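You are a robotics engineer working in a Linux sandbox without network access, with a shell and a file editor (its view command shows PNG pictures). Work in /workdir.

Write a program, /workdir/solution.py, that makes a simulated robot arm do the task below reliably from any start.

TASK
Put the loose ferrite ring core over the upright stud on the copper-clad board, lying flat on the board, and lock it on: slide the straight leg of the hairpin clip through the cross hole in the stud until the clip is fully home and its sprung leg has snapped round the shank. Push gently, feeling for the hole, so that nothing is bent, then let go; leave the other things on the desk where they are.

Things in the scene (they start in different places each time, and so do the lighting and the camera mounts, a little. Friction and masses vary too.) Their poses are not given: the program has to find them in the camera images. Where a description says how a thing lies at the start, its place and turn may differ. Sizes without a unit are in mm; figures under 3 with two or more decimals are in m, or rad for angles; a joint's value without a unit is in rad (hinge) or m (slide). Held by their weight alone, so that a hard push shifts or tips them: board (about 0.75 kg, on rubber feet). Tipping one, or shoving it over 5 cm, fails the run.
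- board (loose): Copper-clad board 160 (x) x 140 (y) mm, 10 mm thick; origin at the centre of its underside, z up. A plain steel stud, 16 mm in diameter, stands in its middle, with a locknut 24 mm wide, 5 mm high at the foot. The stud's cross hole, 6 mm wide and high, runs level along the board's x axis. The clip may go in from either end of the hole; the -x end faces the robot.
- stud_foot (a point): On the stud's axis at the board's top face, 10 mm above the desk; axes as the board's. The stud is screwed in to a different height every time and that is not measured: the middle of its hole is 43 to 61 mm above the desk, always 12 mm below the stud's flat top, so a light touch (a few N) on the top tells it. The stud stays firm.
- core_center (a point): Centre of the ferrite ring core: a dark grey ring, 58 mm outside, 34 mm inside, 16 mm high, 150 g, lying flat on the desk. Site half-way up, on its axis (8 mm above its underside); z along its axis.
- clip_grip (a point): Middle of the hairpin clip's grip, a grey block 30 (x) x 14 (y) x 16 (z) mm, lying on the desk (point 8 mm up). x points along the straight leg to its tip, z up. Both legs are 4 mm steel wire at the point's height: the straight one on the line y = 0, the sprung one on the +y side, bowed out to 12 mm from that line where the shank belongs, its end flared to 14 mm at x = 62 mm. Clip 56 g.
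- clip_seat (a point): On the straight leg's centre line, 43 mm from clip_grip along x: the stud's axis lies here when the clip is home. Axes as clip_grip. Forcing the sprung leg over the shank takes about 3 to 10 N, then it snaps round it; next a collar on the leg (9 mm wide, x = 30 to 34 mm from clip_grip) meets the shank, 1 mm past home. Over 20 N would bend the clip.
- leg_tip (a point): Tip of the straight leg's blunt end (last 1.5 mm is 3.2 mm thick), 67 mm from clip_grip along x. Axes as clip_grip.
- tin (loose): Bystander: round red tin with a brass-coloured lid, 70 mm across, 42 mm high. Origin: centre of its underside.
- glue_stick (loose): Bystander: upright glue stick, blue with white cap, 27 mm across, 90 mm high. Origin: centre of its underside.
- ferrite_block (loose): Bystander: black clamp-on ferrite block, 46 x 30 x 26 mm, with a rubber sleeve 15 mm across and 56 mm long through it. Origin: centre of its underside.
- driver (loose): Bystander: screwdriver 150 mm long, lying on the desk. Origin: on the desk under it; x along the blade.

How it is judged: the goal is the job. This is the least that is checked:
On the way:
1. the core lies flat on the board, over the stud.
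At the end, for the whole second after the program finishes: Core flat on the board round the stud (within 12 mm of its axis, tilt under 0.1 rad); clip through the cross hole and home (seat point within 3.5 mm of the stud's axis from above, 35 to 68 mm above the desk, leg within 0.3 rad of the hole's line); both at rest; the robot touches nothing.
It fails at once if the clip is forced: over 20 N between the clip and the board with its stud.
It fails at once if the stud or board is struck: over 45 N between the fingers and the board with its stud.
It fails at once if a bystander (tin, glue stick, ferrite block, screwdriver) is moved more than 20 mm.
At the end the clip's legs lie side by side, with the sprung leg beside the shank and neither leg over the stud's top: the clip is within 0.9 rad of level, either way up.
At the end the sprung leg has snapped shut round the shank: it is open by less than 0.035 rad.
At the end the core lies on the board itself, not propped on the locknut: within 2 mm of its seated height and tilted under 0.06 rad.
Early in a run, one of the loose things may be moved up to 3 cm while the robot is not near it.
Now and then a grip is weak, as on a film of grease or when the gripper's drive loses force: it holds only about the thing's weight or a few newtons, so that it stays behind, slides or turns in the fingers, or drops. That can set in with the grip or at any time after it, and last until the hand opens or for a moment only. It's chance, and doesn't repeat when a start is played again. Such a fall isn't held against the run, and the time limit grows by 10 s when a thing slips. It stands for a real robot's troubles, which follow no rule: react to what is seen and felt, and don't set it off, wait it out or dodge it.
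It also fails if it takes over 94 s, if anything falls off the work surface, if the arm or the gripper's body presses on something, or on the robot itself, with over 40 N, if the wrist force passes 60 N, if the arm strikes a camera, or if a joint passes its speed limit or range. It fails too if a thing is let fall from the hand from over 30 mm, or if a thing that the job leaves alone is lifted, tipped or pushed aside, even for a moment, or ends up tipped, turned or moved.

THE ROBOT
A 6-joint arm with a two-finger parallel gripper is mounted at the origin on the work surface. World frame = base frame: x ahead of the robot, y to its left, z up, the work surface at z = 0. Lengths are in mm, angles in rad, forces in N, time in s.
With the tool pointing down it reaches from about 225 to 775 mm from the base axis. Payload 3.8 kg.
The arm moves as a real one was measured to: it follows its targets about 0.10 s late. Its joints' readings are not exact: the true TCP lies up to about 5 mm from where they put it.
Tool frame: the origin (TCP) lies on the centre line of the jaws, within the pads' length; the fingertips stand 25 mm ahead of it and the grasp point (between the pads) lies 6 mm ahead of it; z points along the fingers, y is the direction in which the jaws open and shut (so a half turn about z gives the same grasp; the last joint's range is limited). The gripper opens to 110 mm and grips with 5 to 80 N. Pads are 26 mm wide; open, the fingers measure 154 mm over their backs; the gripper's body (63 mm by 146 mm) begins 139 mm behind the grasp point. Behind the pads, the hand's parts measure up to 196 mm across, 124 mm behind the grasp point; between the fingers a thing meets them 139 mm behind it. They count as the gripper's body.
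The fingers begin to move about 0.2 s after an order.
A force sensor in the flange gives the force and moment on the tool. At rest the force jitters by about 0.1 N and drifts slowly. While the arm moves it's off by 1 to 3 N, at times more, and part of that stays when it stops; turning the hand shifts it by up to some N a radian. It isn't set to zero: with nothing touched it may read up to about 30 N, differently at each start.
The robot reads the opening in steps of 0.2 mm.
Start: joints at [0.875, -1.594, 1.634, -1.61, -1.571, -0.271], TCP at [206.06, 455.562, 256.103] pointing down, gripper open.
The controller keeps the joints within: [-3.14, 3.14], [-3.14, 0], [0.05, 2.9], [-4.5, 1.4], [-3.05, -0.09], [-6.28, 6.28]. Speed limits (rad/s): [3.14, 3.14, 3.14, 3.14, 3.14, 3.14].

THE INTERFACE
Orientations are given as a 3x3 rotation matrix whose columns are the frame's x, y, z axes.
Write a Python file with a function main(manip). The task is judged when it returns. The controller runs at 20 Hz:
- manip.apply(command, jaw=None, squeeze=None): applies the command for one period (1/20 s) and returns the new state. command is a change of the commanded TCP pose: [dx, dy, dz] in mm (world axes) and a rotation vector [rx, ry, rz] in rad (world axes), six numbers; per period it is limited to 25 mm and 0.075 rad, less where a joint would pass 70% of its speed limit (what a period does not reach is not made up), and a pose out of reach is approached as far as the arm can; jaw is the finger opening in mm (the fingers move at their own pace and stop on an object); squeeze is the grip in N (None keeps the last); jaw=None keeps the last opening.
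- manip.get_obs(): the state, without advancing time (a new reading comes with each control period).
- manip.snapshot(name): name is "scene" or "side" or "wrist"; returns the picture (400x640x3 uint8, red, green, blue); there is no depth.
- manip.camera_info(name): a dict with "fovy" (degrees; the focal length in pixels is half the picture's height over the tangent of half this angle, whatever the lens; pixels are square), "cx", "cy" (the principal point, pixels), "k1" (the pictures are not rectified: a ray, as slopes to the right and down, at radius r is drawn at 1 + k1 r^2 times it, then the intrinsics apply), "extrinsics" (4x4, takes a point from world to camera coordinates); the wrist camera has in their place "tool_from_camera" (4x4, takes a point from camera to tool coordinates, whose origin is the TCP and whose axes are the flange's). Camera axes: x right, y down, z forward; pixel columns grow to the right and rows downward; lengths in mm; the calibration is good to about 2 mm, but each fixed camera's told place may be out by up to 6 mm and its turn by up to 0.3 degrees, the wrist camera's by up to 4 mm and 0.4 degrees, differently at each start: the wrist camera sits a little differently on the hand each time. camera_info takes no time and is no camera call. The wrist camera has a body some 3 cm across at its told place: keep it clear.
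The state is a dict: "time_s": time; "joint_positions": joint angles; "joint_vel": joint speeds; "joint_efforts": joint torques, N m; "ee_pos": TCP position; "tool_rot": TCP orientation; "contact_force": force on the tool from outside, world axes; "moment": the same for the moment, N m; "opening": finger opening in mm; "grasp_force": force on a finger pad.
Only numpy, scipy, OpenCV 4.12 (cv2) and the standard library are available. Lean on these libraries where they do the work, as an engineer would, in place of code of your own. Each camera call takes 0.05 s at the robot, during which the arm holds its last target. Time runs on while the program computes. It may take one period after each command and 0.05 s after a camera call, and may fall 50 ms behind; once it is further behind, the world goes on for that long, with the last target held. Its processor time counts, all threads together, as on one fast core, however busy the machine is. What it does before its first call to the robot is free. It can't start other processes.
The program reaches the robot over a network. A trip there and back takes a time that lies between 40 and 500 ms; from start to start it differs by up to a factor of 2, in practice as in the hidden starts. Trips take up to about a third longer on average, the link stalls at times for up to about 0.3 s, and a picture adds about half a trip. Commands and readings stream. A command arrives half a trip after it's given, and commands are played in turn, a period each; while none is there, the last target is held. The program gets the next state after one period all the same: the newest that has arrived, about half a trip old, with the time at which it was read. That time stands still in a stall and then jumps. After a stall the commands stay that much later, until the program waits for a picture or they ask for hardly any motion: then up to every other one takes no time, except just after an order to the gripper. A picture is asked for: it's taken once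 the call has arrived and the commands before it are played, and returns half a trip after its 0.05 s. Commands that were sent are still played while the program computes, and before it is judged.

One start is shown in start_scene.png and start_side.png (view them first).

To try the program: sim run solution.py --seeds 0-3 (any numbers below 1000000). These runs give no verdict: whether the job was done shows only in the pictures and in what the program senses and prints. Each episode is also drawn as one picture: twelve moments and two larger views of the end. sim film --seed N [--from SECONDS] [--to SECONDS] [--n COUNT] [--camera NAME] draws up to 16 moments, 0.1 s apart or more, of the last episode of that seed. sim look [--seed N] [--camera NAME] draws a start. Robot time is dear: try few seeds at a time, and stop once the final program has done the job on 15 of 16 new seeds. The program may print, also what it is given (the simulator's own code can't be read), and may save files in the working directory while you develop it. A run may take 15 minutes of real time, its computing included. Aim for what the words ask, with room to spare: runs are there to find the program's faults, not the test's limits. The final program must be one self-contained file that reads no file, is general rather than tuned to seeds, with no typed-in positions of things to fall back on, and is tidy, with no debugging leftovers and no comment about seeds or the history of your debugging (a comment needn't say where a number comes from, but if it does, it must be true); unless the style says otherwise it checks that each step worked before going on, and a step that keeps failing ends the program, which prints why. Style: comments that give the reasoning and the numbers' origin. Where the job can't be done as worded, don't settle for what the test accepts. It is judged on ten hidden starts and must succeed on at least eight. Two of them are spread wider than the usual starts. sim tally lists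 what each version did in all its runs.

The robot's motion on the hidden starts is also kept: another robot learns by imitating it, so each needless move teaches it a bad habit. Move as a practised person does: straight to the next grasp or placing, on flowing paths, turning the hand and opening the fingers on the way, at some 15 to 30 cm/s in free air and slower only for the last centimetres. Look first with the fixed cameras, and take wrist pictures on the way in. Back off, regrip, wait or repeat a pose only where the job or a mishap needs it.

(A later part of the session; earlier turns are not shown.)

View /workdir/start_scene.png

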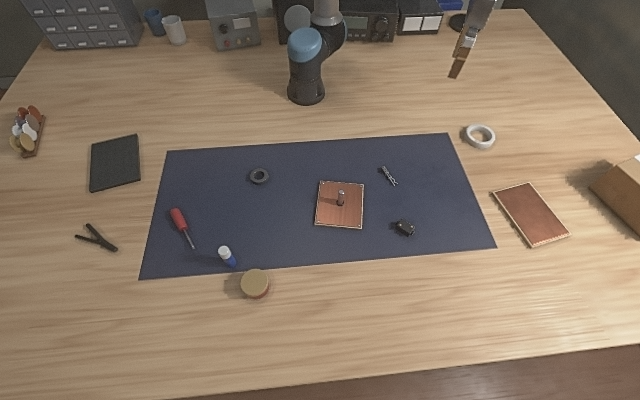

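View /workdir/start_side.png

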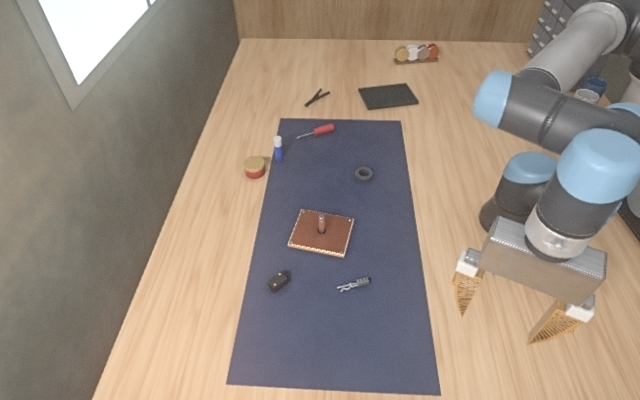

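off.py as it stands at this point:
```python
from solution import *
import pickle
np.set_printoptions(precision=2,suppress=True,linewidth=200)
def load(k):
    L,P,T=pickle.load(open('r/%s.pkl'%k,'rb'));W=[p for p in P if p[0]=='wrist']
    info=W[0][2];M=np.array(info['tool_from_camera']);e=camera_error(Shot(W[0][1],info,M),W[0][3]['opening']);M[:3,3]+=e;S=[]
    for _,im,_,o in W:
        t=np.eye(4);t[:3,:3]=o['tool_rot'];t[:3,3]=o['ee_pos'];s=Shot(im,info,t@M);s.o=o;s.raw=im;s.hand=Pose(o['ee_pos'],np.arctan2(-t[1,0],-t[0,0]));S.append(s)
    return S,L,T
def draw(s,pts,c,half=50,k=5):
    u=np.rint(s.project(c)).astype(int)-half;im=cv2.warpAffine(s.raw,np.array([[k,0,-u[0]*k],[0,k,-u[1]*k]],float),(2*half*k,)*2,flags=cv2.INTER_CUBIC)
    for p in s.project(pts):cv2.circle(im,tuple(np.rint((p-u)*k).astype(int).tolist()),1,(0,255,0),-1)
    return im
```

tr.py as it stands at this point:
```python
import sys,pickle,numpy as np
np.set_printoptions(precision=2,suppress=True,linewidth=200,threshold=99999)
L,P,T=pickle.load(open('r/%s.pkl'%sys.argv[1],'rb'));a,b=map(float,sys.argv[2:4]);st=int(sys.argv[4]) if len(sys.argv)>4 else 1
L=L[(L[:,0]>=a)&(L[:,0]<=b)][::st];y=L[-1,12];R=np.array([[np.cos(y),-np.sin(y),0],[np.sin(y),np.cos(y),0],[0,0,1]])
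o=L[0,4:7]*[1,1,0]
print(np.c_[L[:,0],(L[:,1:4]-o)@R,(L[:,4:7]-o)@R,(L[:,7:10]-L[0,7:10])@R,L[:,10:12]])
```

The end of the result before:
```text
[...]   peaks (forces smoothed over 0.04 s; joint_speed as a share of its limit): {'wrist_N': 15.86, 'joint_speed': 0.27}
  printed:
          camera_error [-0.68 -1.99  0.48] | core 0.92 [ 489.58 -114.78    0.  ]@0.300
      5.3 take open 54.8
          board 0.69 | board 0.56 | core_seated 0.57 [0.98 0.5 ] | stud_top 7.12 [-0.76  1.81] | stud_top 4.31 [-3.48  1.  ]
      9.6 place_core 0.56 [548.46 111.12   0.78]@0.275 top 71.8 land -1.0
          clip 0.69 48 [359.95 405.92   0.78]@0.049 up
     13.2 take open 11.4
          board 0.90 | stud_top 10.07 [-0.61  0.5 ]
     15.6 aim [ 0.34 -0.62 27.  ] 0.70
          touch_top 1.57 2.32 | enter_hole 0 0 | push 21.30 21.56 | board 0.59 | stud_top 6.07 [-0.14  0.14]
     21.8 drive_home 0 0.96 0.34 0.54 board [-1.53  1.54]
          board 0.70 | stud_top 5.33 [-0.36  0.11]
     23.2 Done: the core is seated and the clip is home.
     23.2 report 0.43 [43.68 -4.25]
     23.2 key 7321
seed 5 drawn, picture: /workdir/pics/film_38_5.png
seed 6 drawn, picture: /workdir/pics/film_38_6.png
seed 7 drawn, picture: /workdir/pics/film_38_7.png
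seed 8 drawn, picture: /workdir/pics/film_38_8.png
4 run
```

```bash
cd /workdir; cat > t9.py <<'E'
from off import *
import sys
I=[]
for k in sys.argv[1].split(','):
    S,L,T=load(k);s=S[-3];e=Pose(s.hand.pos-27*UP,s.hand.yaw)
    h,a=search(s,LEGS,e,(10,3),.9);h=refine(s,LEGS,h,any_edge,(.4,.4,0,.01));print(h.local(s.hand.pos),h.yaw-s.hand.yaw)
    I.append(np.vstack([draw(s,h.world(LEGS[0]),h.world([55,0,8]),50,5)[:,30:-30],draw(S[-2],np.zeros((0,3)),S[-2].hand.world([40,0,-19]),50,5)[:,30:-30],draw(S[-1],np.zeros((0,3)),S[-1].hand.world([28,0,-69]),42,6)[:,32:-32]]))
cv2.imwrite('pics/m.png',np.hstack(I)[...,::-1])
E
python3 t9.py 9323,12539,10391,7321; python3 tr.py 12539 14.6 21.6 2
```

View /workdir/pics/m.png

```text
[ 0.75 -0.17 27.  ] -0.005914290468668315
[ 0.03 -1.94 27.  ] -0.026803191552542988
[ 0.88 -0.73 27.  ] -0.004853815903070602
[ 0.3  -0.62 27.  ] -0.007425262182943426
[[ 14.79   0.78  -0.06 105.06   0.     0.   105.06   0.     0.     0.    11.39  59.99]
 [ 14.89   4.71  -0.31 104.73   0.     0.   105.07  -0.16  -0.16  -0.06  11.39  59.99]
 [ 14.99   8.77  -0.57 104.38   1.12  -0.05 105.    -0.24  -0.16  -0.14  11.39  59.99]
 [ 15.09  11.99  -0.78 102.27   4.55  -0.28 104.72   0.12  -0.06  -0.32  11.39  59.99]
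 [ 15.19  12.16  -0.79 100.62   8.51  -0.55 104.23   0.68   0.39  -0.47  11.39  59.99]
 [ 15.29  12.16  -0.79  99.62  11.43  -0.76 102.43   0.52  -0.03  -0.54  11.39  59.99]
 [ 15.39  12.16  -0.79  98.87  11.99  -0.79 100.66   0.79   0.62  -0.5   11.39  59.99]
 [ 15.49  12.16  -0.79  98.37  12.08  -0.76  99.62   0.49   0.26  -0.67  11.39  59.99]
 [ 15.59  12.16  -0.79  97.87  12.1   -0.77  98.91   0.25   0.26  -0.45  11.39  59.99]
 [ 15.69  12.16  -0.79  97.37  12.11  -0.8   98.39   0.47   0.46  -0.05  11.39  59.99]
 [ 15.79  12.16  -0.79  96.87  12.11  -0.79  97.88   0.74   0.76  -0.23  11.39  59.99]
 [ 15.89  12.16  -0.79  96.37  12.11  -0.79  97.38   0.72   0.5   -0.7   11.39  59.99]
 [ 15.99  12.16  -0.79  95.87  12.14  -0.8   96.91   0.62   0.39   0.03  11.39  60.  ]
 [ 16.09  12.16  -0.79  95.37  12.21  -0.8   96.49  -0.15   0.58   1.5   11.39  60.01]
 [ 16.19  12.16  -0.79  94.87  12.29  -0.8   96.1   -0.27  -0.04   3.04  11.39  60.01]
 [ 16.29  11.02  -0.76  97.69  12.35  -0.8   95.68  -0.59  -0.05   4.    11.39  60.01]
 [ 16.39   6.09  -0.64  98.81  12.35  -0.81  95.49   0.01  -0.     4.33  11.39  60.01]
 [ 16.49   2.2   -0.53  96.36  10.93  -0.84  97.3    1.47   0.51  -0.8   11.39  60.01]
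 [ 16.59   2.17  -0.53  91.12   6.69  -0.66  98.49   1.29   0.66  -1.01  11.39  60.01]
 [ 16.69   2.18  -0.53  85.88   3.12  -0.55  96.55   0.9   -0.24  -0.45  11.39  60.01]
 [ 16.79   4.17  -0.59  83.31   2.26  -0.51  91.8    0.57  -0.05  -0.44  11.39  60.01]
 [ 16.89   4.97  -0.61  83.31   2.38  -0.52  86.67   0.83   0.89  -0.24  11.39  60.01]
 [ 16.99   5.77  -0.63  83.31   3.6   -0.54  83.67   0.37   0.07  -1.01  11.39  60.01]
 [ 17.05   6.57  -0.65  83.31   4.31  -0.57  83.31   0.54  -0.01  -0.67  11.39  60.01]
 [ 17.05   7.37  -0.67  83.31   4.31  -0.57  83.31   0.54  -0.01  -0.67  11.39  60.01]
 [ 17.29   8.17  -0.69  83.31   6.04  -0.63  83.25  -0.25   0.63  -0.89  11.39  60.01]
 [ 17.39   8.97  -0.71  83.31   6.39  -0.62  83.25   0.13   0.9   -0.69  11.39  60.01]
 [ 17.49   9.96  -0.74  83.31   7.16  -0.64  83.28   0.74   0.56  -0.72  11.39  60.01]
 [ 17.59  11.56  -0.78  83.31   7.93  -0.68  83.26   0.08   0.41  -0.94  11.39  60.01]
 [ 17.69  13.16  -0.82  83.31   8.71  -0.7   83.26  -0.13   0.49  -1.2   11.39  60.01]
 [ 17.79  14.76  -0.86  83.31   9.65  -0.73  83.25   0.08   0.28  -0.83  11.39  60.01]
 [ 17.89  16.36  -0.9   83.31  11.18  -0.75  83.27   0.72   0.18  -0.67  11.39  60.01]
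 [ 17.99  17.16  -0.92  83.31  12.78  -0.81  83.27  -0.17   0.42  -0.76  11.39  60.01]
 [ 18.09  18.16  -0.92  83.31  14.36  -0.85  83.26   0.09   0.34  -1.17  11.39  60.01]
 [ 18.19  19.16  -0.92  83.31  15.96  -0.87  83.26   0.21   0.45  -0.29  11.39  60.01]
 [ 18.29  20.16  -0.92  83.31  17.34  -0.91  83.25   0.28   0.29  -0.32  11.39  60.01]
 [ 18.39  21.16  -0.92  83.31  18.39  -0.9   83.26   0.15   0.17  -0.24  11.39  60.01]
 [ 18.49  22.16  -0.92  83.31  19.39  -0.91  83.25   0.03   0.26  -0.51  11.39  60.01]
 [ 18.59  23.16  -0.92  83.31  20.37  -0.9   83.25   0.15   0.42  -0.38  11.39  60.01]
 [ 18.69  24.16  -0.92  83.31  21.3   -0.84  83.2   -0.58   0.86  -0.51  11.39  60.01]
 [ 18.79  25.16  -0.92  83.31  22.19  -0.77  83.15  -1.56   1.38  -0.34  11.39  60.01]
 [ 18.89  25.66  -0.92  84.02  23.18  -0.67  83.13  -1.12   1.79  -1.09  11.39  60.01]
 [ 18.99  26.06  -0.92  84.02  24.18  -0.62  83.16  -2.08   2.37  -0.47  11.39  60.01]
 [ 19.09  26.46  -0.92  82.6   24.92  -0.55  83.17  -1.77   3.24  -1.27  11.39  60.02]
 [ 19.19  26.86  -0.92  82.6   25.49  -0.51  83.84  -0.56   3.53  -0.41  11.39  60.02]
 [ 19.29  27.86  -0.92  83.31  26.08  -0.51  83.45  -0.09   3.74  -0.26  11.39  60.02]
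 [ 19.39  28.86  -0.92  83.31  26.4   -0.49  82.49  -0.3    3.22  -0.59  11.39  60.02]
 [ 19.49  29.86  -0.92  83.31  26.88  -0.49  82.83  -1.79   3.18  -0.24  11.39  60.02]
 [ 19.59  30.06  -0.92  84.31  27.69  -0.56  83.01  -2.56   1.95  -0.61  11.39  60.02]
 [ 19.69  30.46  -0.92  83.31  28.59  -0.67  82.97  -3.28   1.3   -0.46  11.39  60.01]
 [ 19.79  30.86  -0.92  82.31  29.2   -0.75  83.41  -2.78   0.94  -1.08  11.39  60.01]
 [ 19.89  31.56  -0.92  83.31  29.69  -0.75  83.64  -3.37   1.24   0.39  11.39  60.01]
 [ 19.99  31.96  -0.92  84.31  30.17  -0.75  82.71  -2.46   1.62   0.37  11.39  60.01]
 [ 20.09  32.36  -0.92  83.31  30.6   -0.75  82.44  -1.9    1.72  -0.82  11.39  60.01]
 [ 20.19  32.76  -0.92  82.31  31.38  -0.76  83.51  -0.38   1.59  -0.41  11.39  60.01]
 [ 20.29  33.46  -0.92  83.31  32.06  -0.75  83.92   0.06   1.18   0.27  11.39  60.01]
 [ 20.39  34.46  -0.92  83.31  32.54  -0.76  82.98   0.6    1.57   0.18  11.39  60.01]
 [ 20.49  35.46  -0.92  83.31  32.87  -0.77  82.64   0.02   1.57  -0.58  11.39  60.01]
 [ 20.59  36.46  -0.92  83.31  33.8   -0.78  83.2    1.62   0.91  -0.08  11.39  60.01]
 [ 20.69  37.46  -0.92  83.31  34.79  -0.83  83.32   0.45   0.78  -0.7   11.39  60.01]
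 [ 20.79  38.46  -0.92  83.31  35.68  -0.84  83.24   0.25   0.87  -0.8   11.39  60.01]
 [ 20.89  39.46  -0.92  83.31  36.72  -0.87  83.28   0.52   0.34  -0.53  11.39  60.01]
 [ 20.99  40.46  -0.92  83.31  37.71  -0.89  83.28  -0.25   0.37  -0.62  11.39  60.01]
 [ 21.09  40.6   -0.92  83.31  38.69  -0.92  83.26   0.33  -0.23  -0.55  11.39  60.  ]
 [ 21.43  40.6   -0.92  83.31  40.49  -0.93  83.22  -0.12   0.07  -0.57  11.39  60.  ]
 [ 21.53  40.6   -0.92  83.31  40.5   -0.91  83.23  -0.06  -0.06  -0.37  11.39  60.  ]]
```

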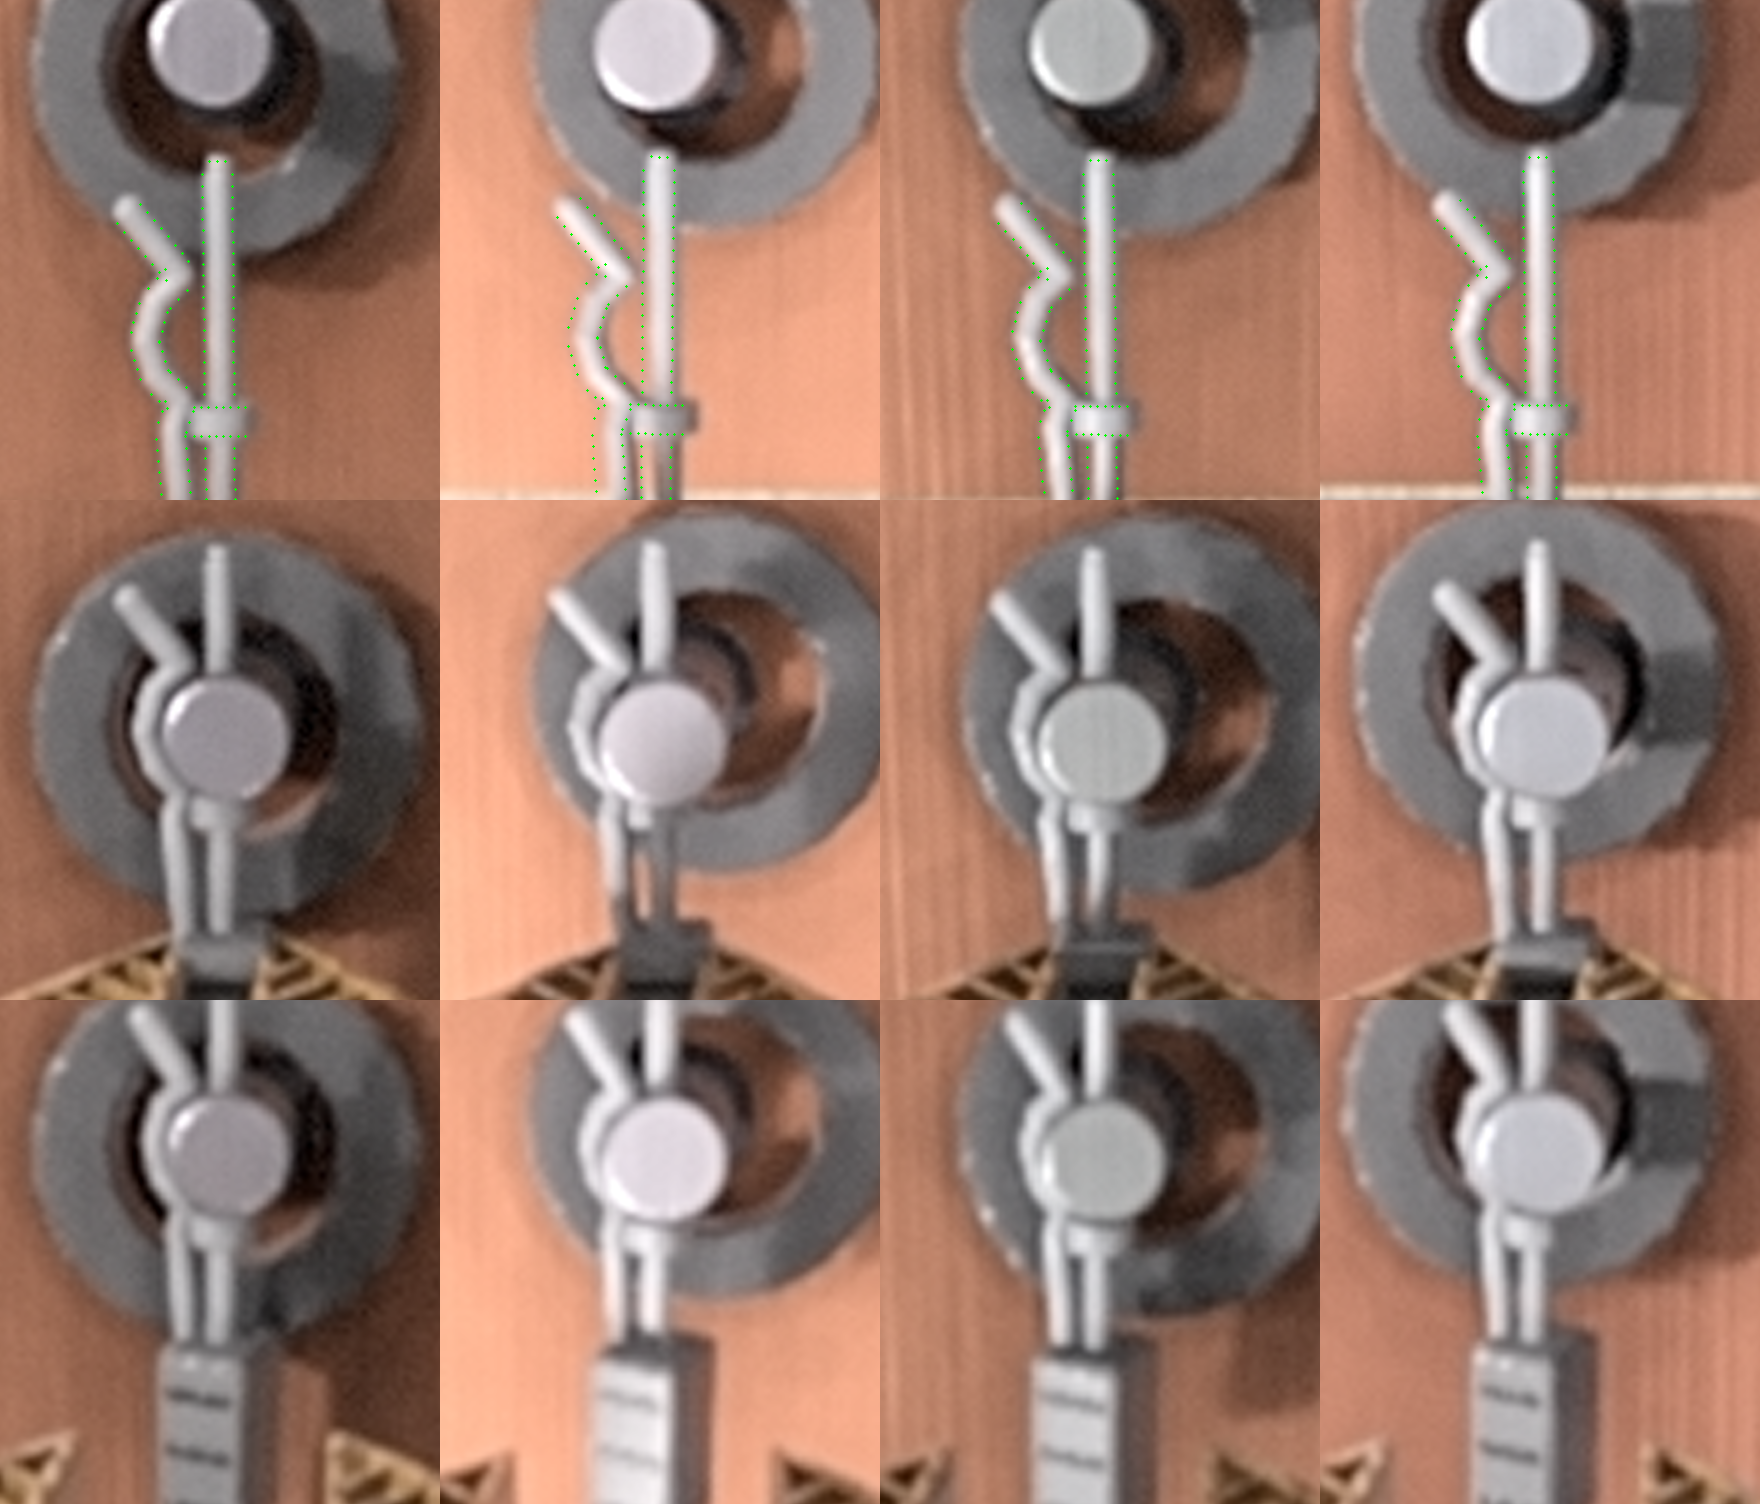

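```bash
cd /workdir; cat > t10.py <<'E'
from off import *
import sys
both=lambda s:any_edge(s)+steel_edge(s)
for k in sys.argv[1].split(','):
    S,L,T=load(k);s=S[4];e=Pose(s.hand.pos-27*UP,s.hand.yaw)
    h,a=search(s,LEGS,e,(10,3),.9);r=[]
    for ed,sc in ((any_edge,.01),(steel_edge,.01),(both,.01),(any_edge,0),(steel_edge,0),(both,0)):
        g=refine(s,LEGS,h,ed,(.4,.4,0,sc));r.append('%s %.3f'%(e.local(g.world([67,0,0]))[:2],g.yaw-e.yaw))
    print(k,*r,sep='  ')
E
python3 t10.py 9323,12539,10391,7321,8735,11525,13813,7362,9518
```

```text
9323  [66.25 -0.22] -0.006  [66.35 -0.17] -0.005  [66.32 -0.08] -0.003  [66.29 -0.05] 0.000  [66.37 -0.03] 0.000  [66.37 -0.03] 0.000
12539  [67.    0.15] -0.027  [66.6  -0.02] -0.031  [66.8   0.09] -0.028  [67.13  0.83] 0.000  [66.93  0.91] 0.000  [66.97  0.89] 0.000
10391  [66.12  0.41] -0.005  [66.39  0.28] -0.014  [66.27  0.42] -0.006  [66.16  0.49] 0.000  [66.31  0.56] 0.000  [66.31  0.54] 0.000
7321  [66.7   0.12] -0.007  [66.71  0.13] -0.008  [66.66  0.1 ] -0.008  [66.68  0.34] 0.000  [66.75  0.36] 0.000  [66.71  0.36] 0.000
8735  [66.58  0.41] -0.004  [66.68  0.4 ] -0.008  [66.57  0.35] -0.007  [66.62  0.52] 0.000  [66.67  0.54] 0.000  [66.62  0.53] 0.000
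11525  [66.72  0.44] -0.004  [66.86  0.41] -0.007  [66.72  0.45] -0.006  [66.71  0.54] 0.000  [66.85  0.62] 0.000  [66.91  0.59] 0.000
13813  [68.81  0.32] 0.007  [68.77  0.29] 0.008  [68.82  0.35] 0.010  [68.83  0.14] 0.000  [68.83  0.08] 0.000  [68.81  0.13] 0.000
7362  [67.99 -0.18] -0.003  [67.75 -0.34] -0.008  [67.75 -0.28] -0.006  [68.02 -0.09] 0.000  [67.73 -0.12] 0.000  [67.89 -0.07] 0.000
9518  [67.92  0.07] -0.010  [67.98  0.05] -0.013  [67.94  0.11] -0.010  [67.96  0.3 ] 0.000  [68.13  0.44] 0.000  [67.97  0.39] 0.000
```

```bash
cd /workdir; cat > t10.py <<'E'
from off import *
import sys
both=lambda s:any_edge(s)+steel_edge(s)
P=LEGS[0]
for k in sys.argv[1].split(','):
    S,L,T=load(k);s=S[4];e=Pose(s.hand.pos-27*UP,s.hand.yaw)
    h,a=search(s,LEGS,e,(10,3),.9);r=[]
    for ed,o in ((any_edge,LEGS[:,P[:,0]>52]),(steel_edge,LEGS[:,P[:,0]>52]),(any_edge,LEGS[:,(P[:,0]>52)&(P[:,1]<2.5)]),(steel_edge,LEGS[:,(P[:,0]>52)&(P[:,1]<2.5)])):
        g=refine(s,o,h,ed,(.4,.4,0,0));r.append('%s'%(e.local(g.world([67,0,0]))[:2]))
    print(k,*r,sep='  ')
E
python3 t10.py 9323,12539,10391,7321,8735,11525,13813,7362,9518
```

```text
9323  [66.71  0.05]  [66.72  0.05]  [66.99 -0.08]  [67.09 -0.11]
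12539  [67.    0.42]  [66.91  0.34]  [67.92  0.1 ]  [67.91  0.12]
10391  [66.37  0.47]  [66.39  0.48]  [67.42  0.27]  [67.45  0.26]
7321  [66.99  0.16]  [66.95  0.09]  [68.27 -0.05]  [68.27 -0.05]
8735  [66.8  0.4]  [66.81  0.4 ]  [67.56  0.31]  [67.54  0.31]
11525  [66.85  0.55]  [66.72  0.49]  [67.47  0.26]  [67.47  0.24]
13813  [68.69  0.25]  [68.68  0.28]  [69.08  0.29]  [69.12  0.26]
7362  [68.07 -0.14]  [68.07 -0.1 ]  [68.39 -0.12]  [68.39 -0.12]
9518  [68.08  0.2 ]  [68.1   0.21]  [69.13  0.02]  [69.17 -0.02]
```

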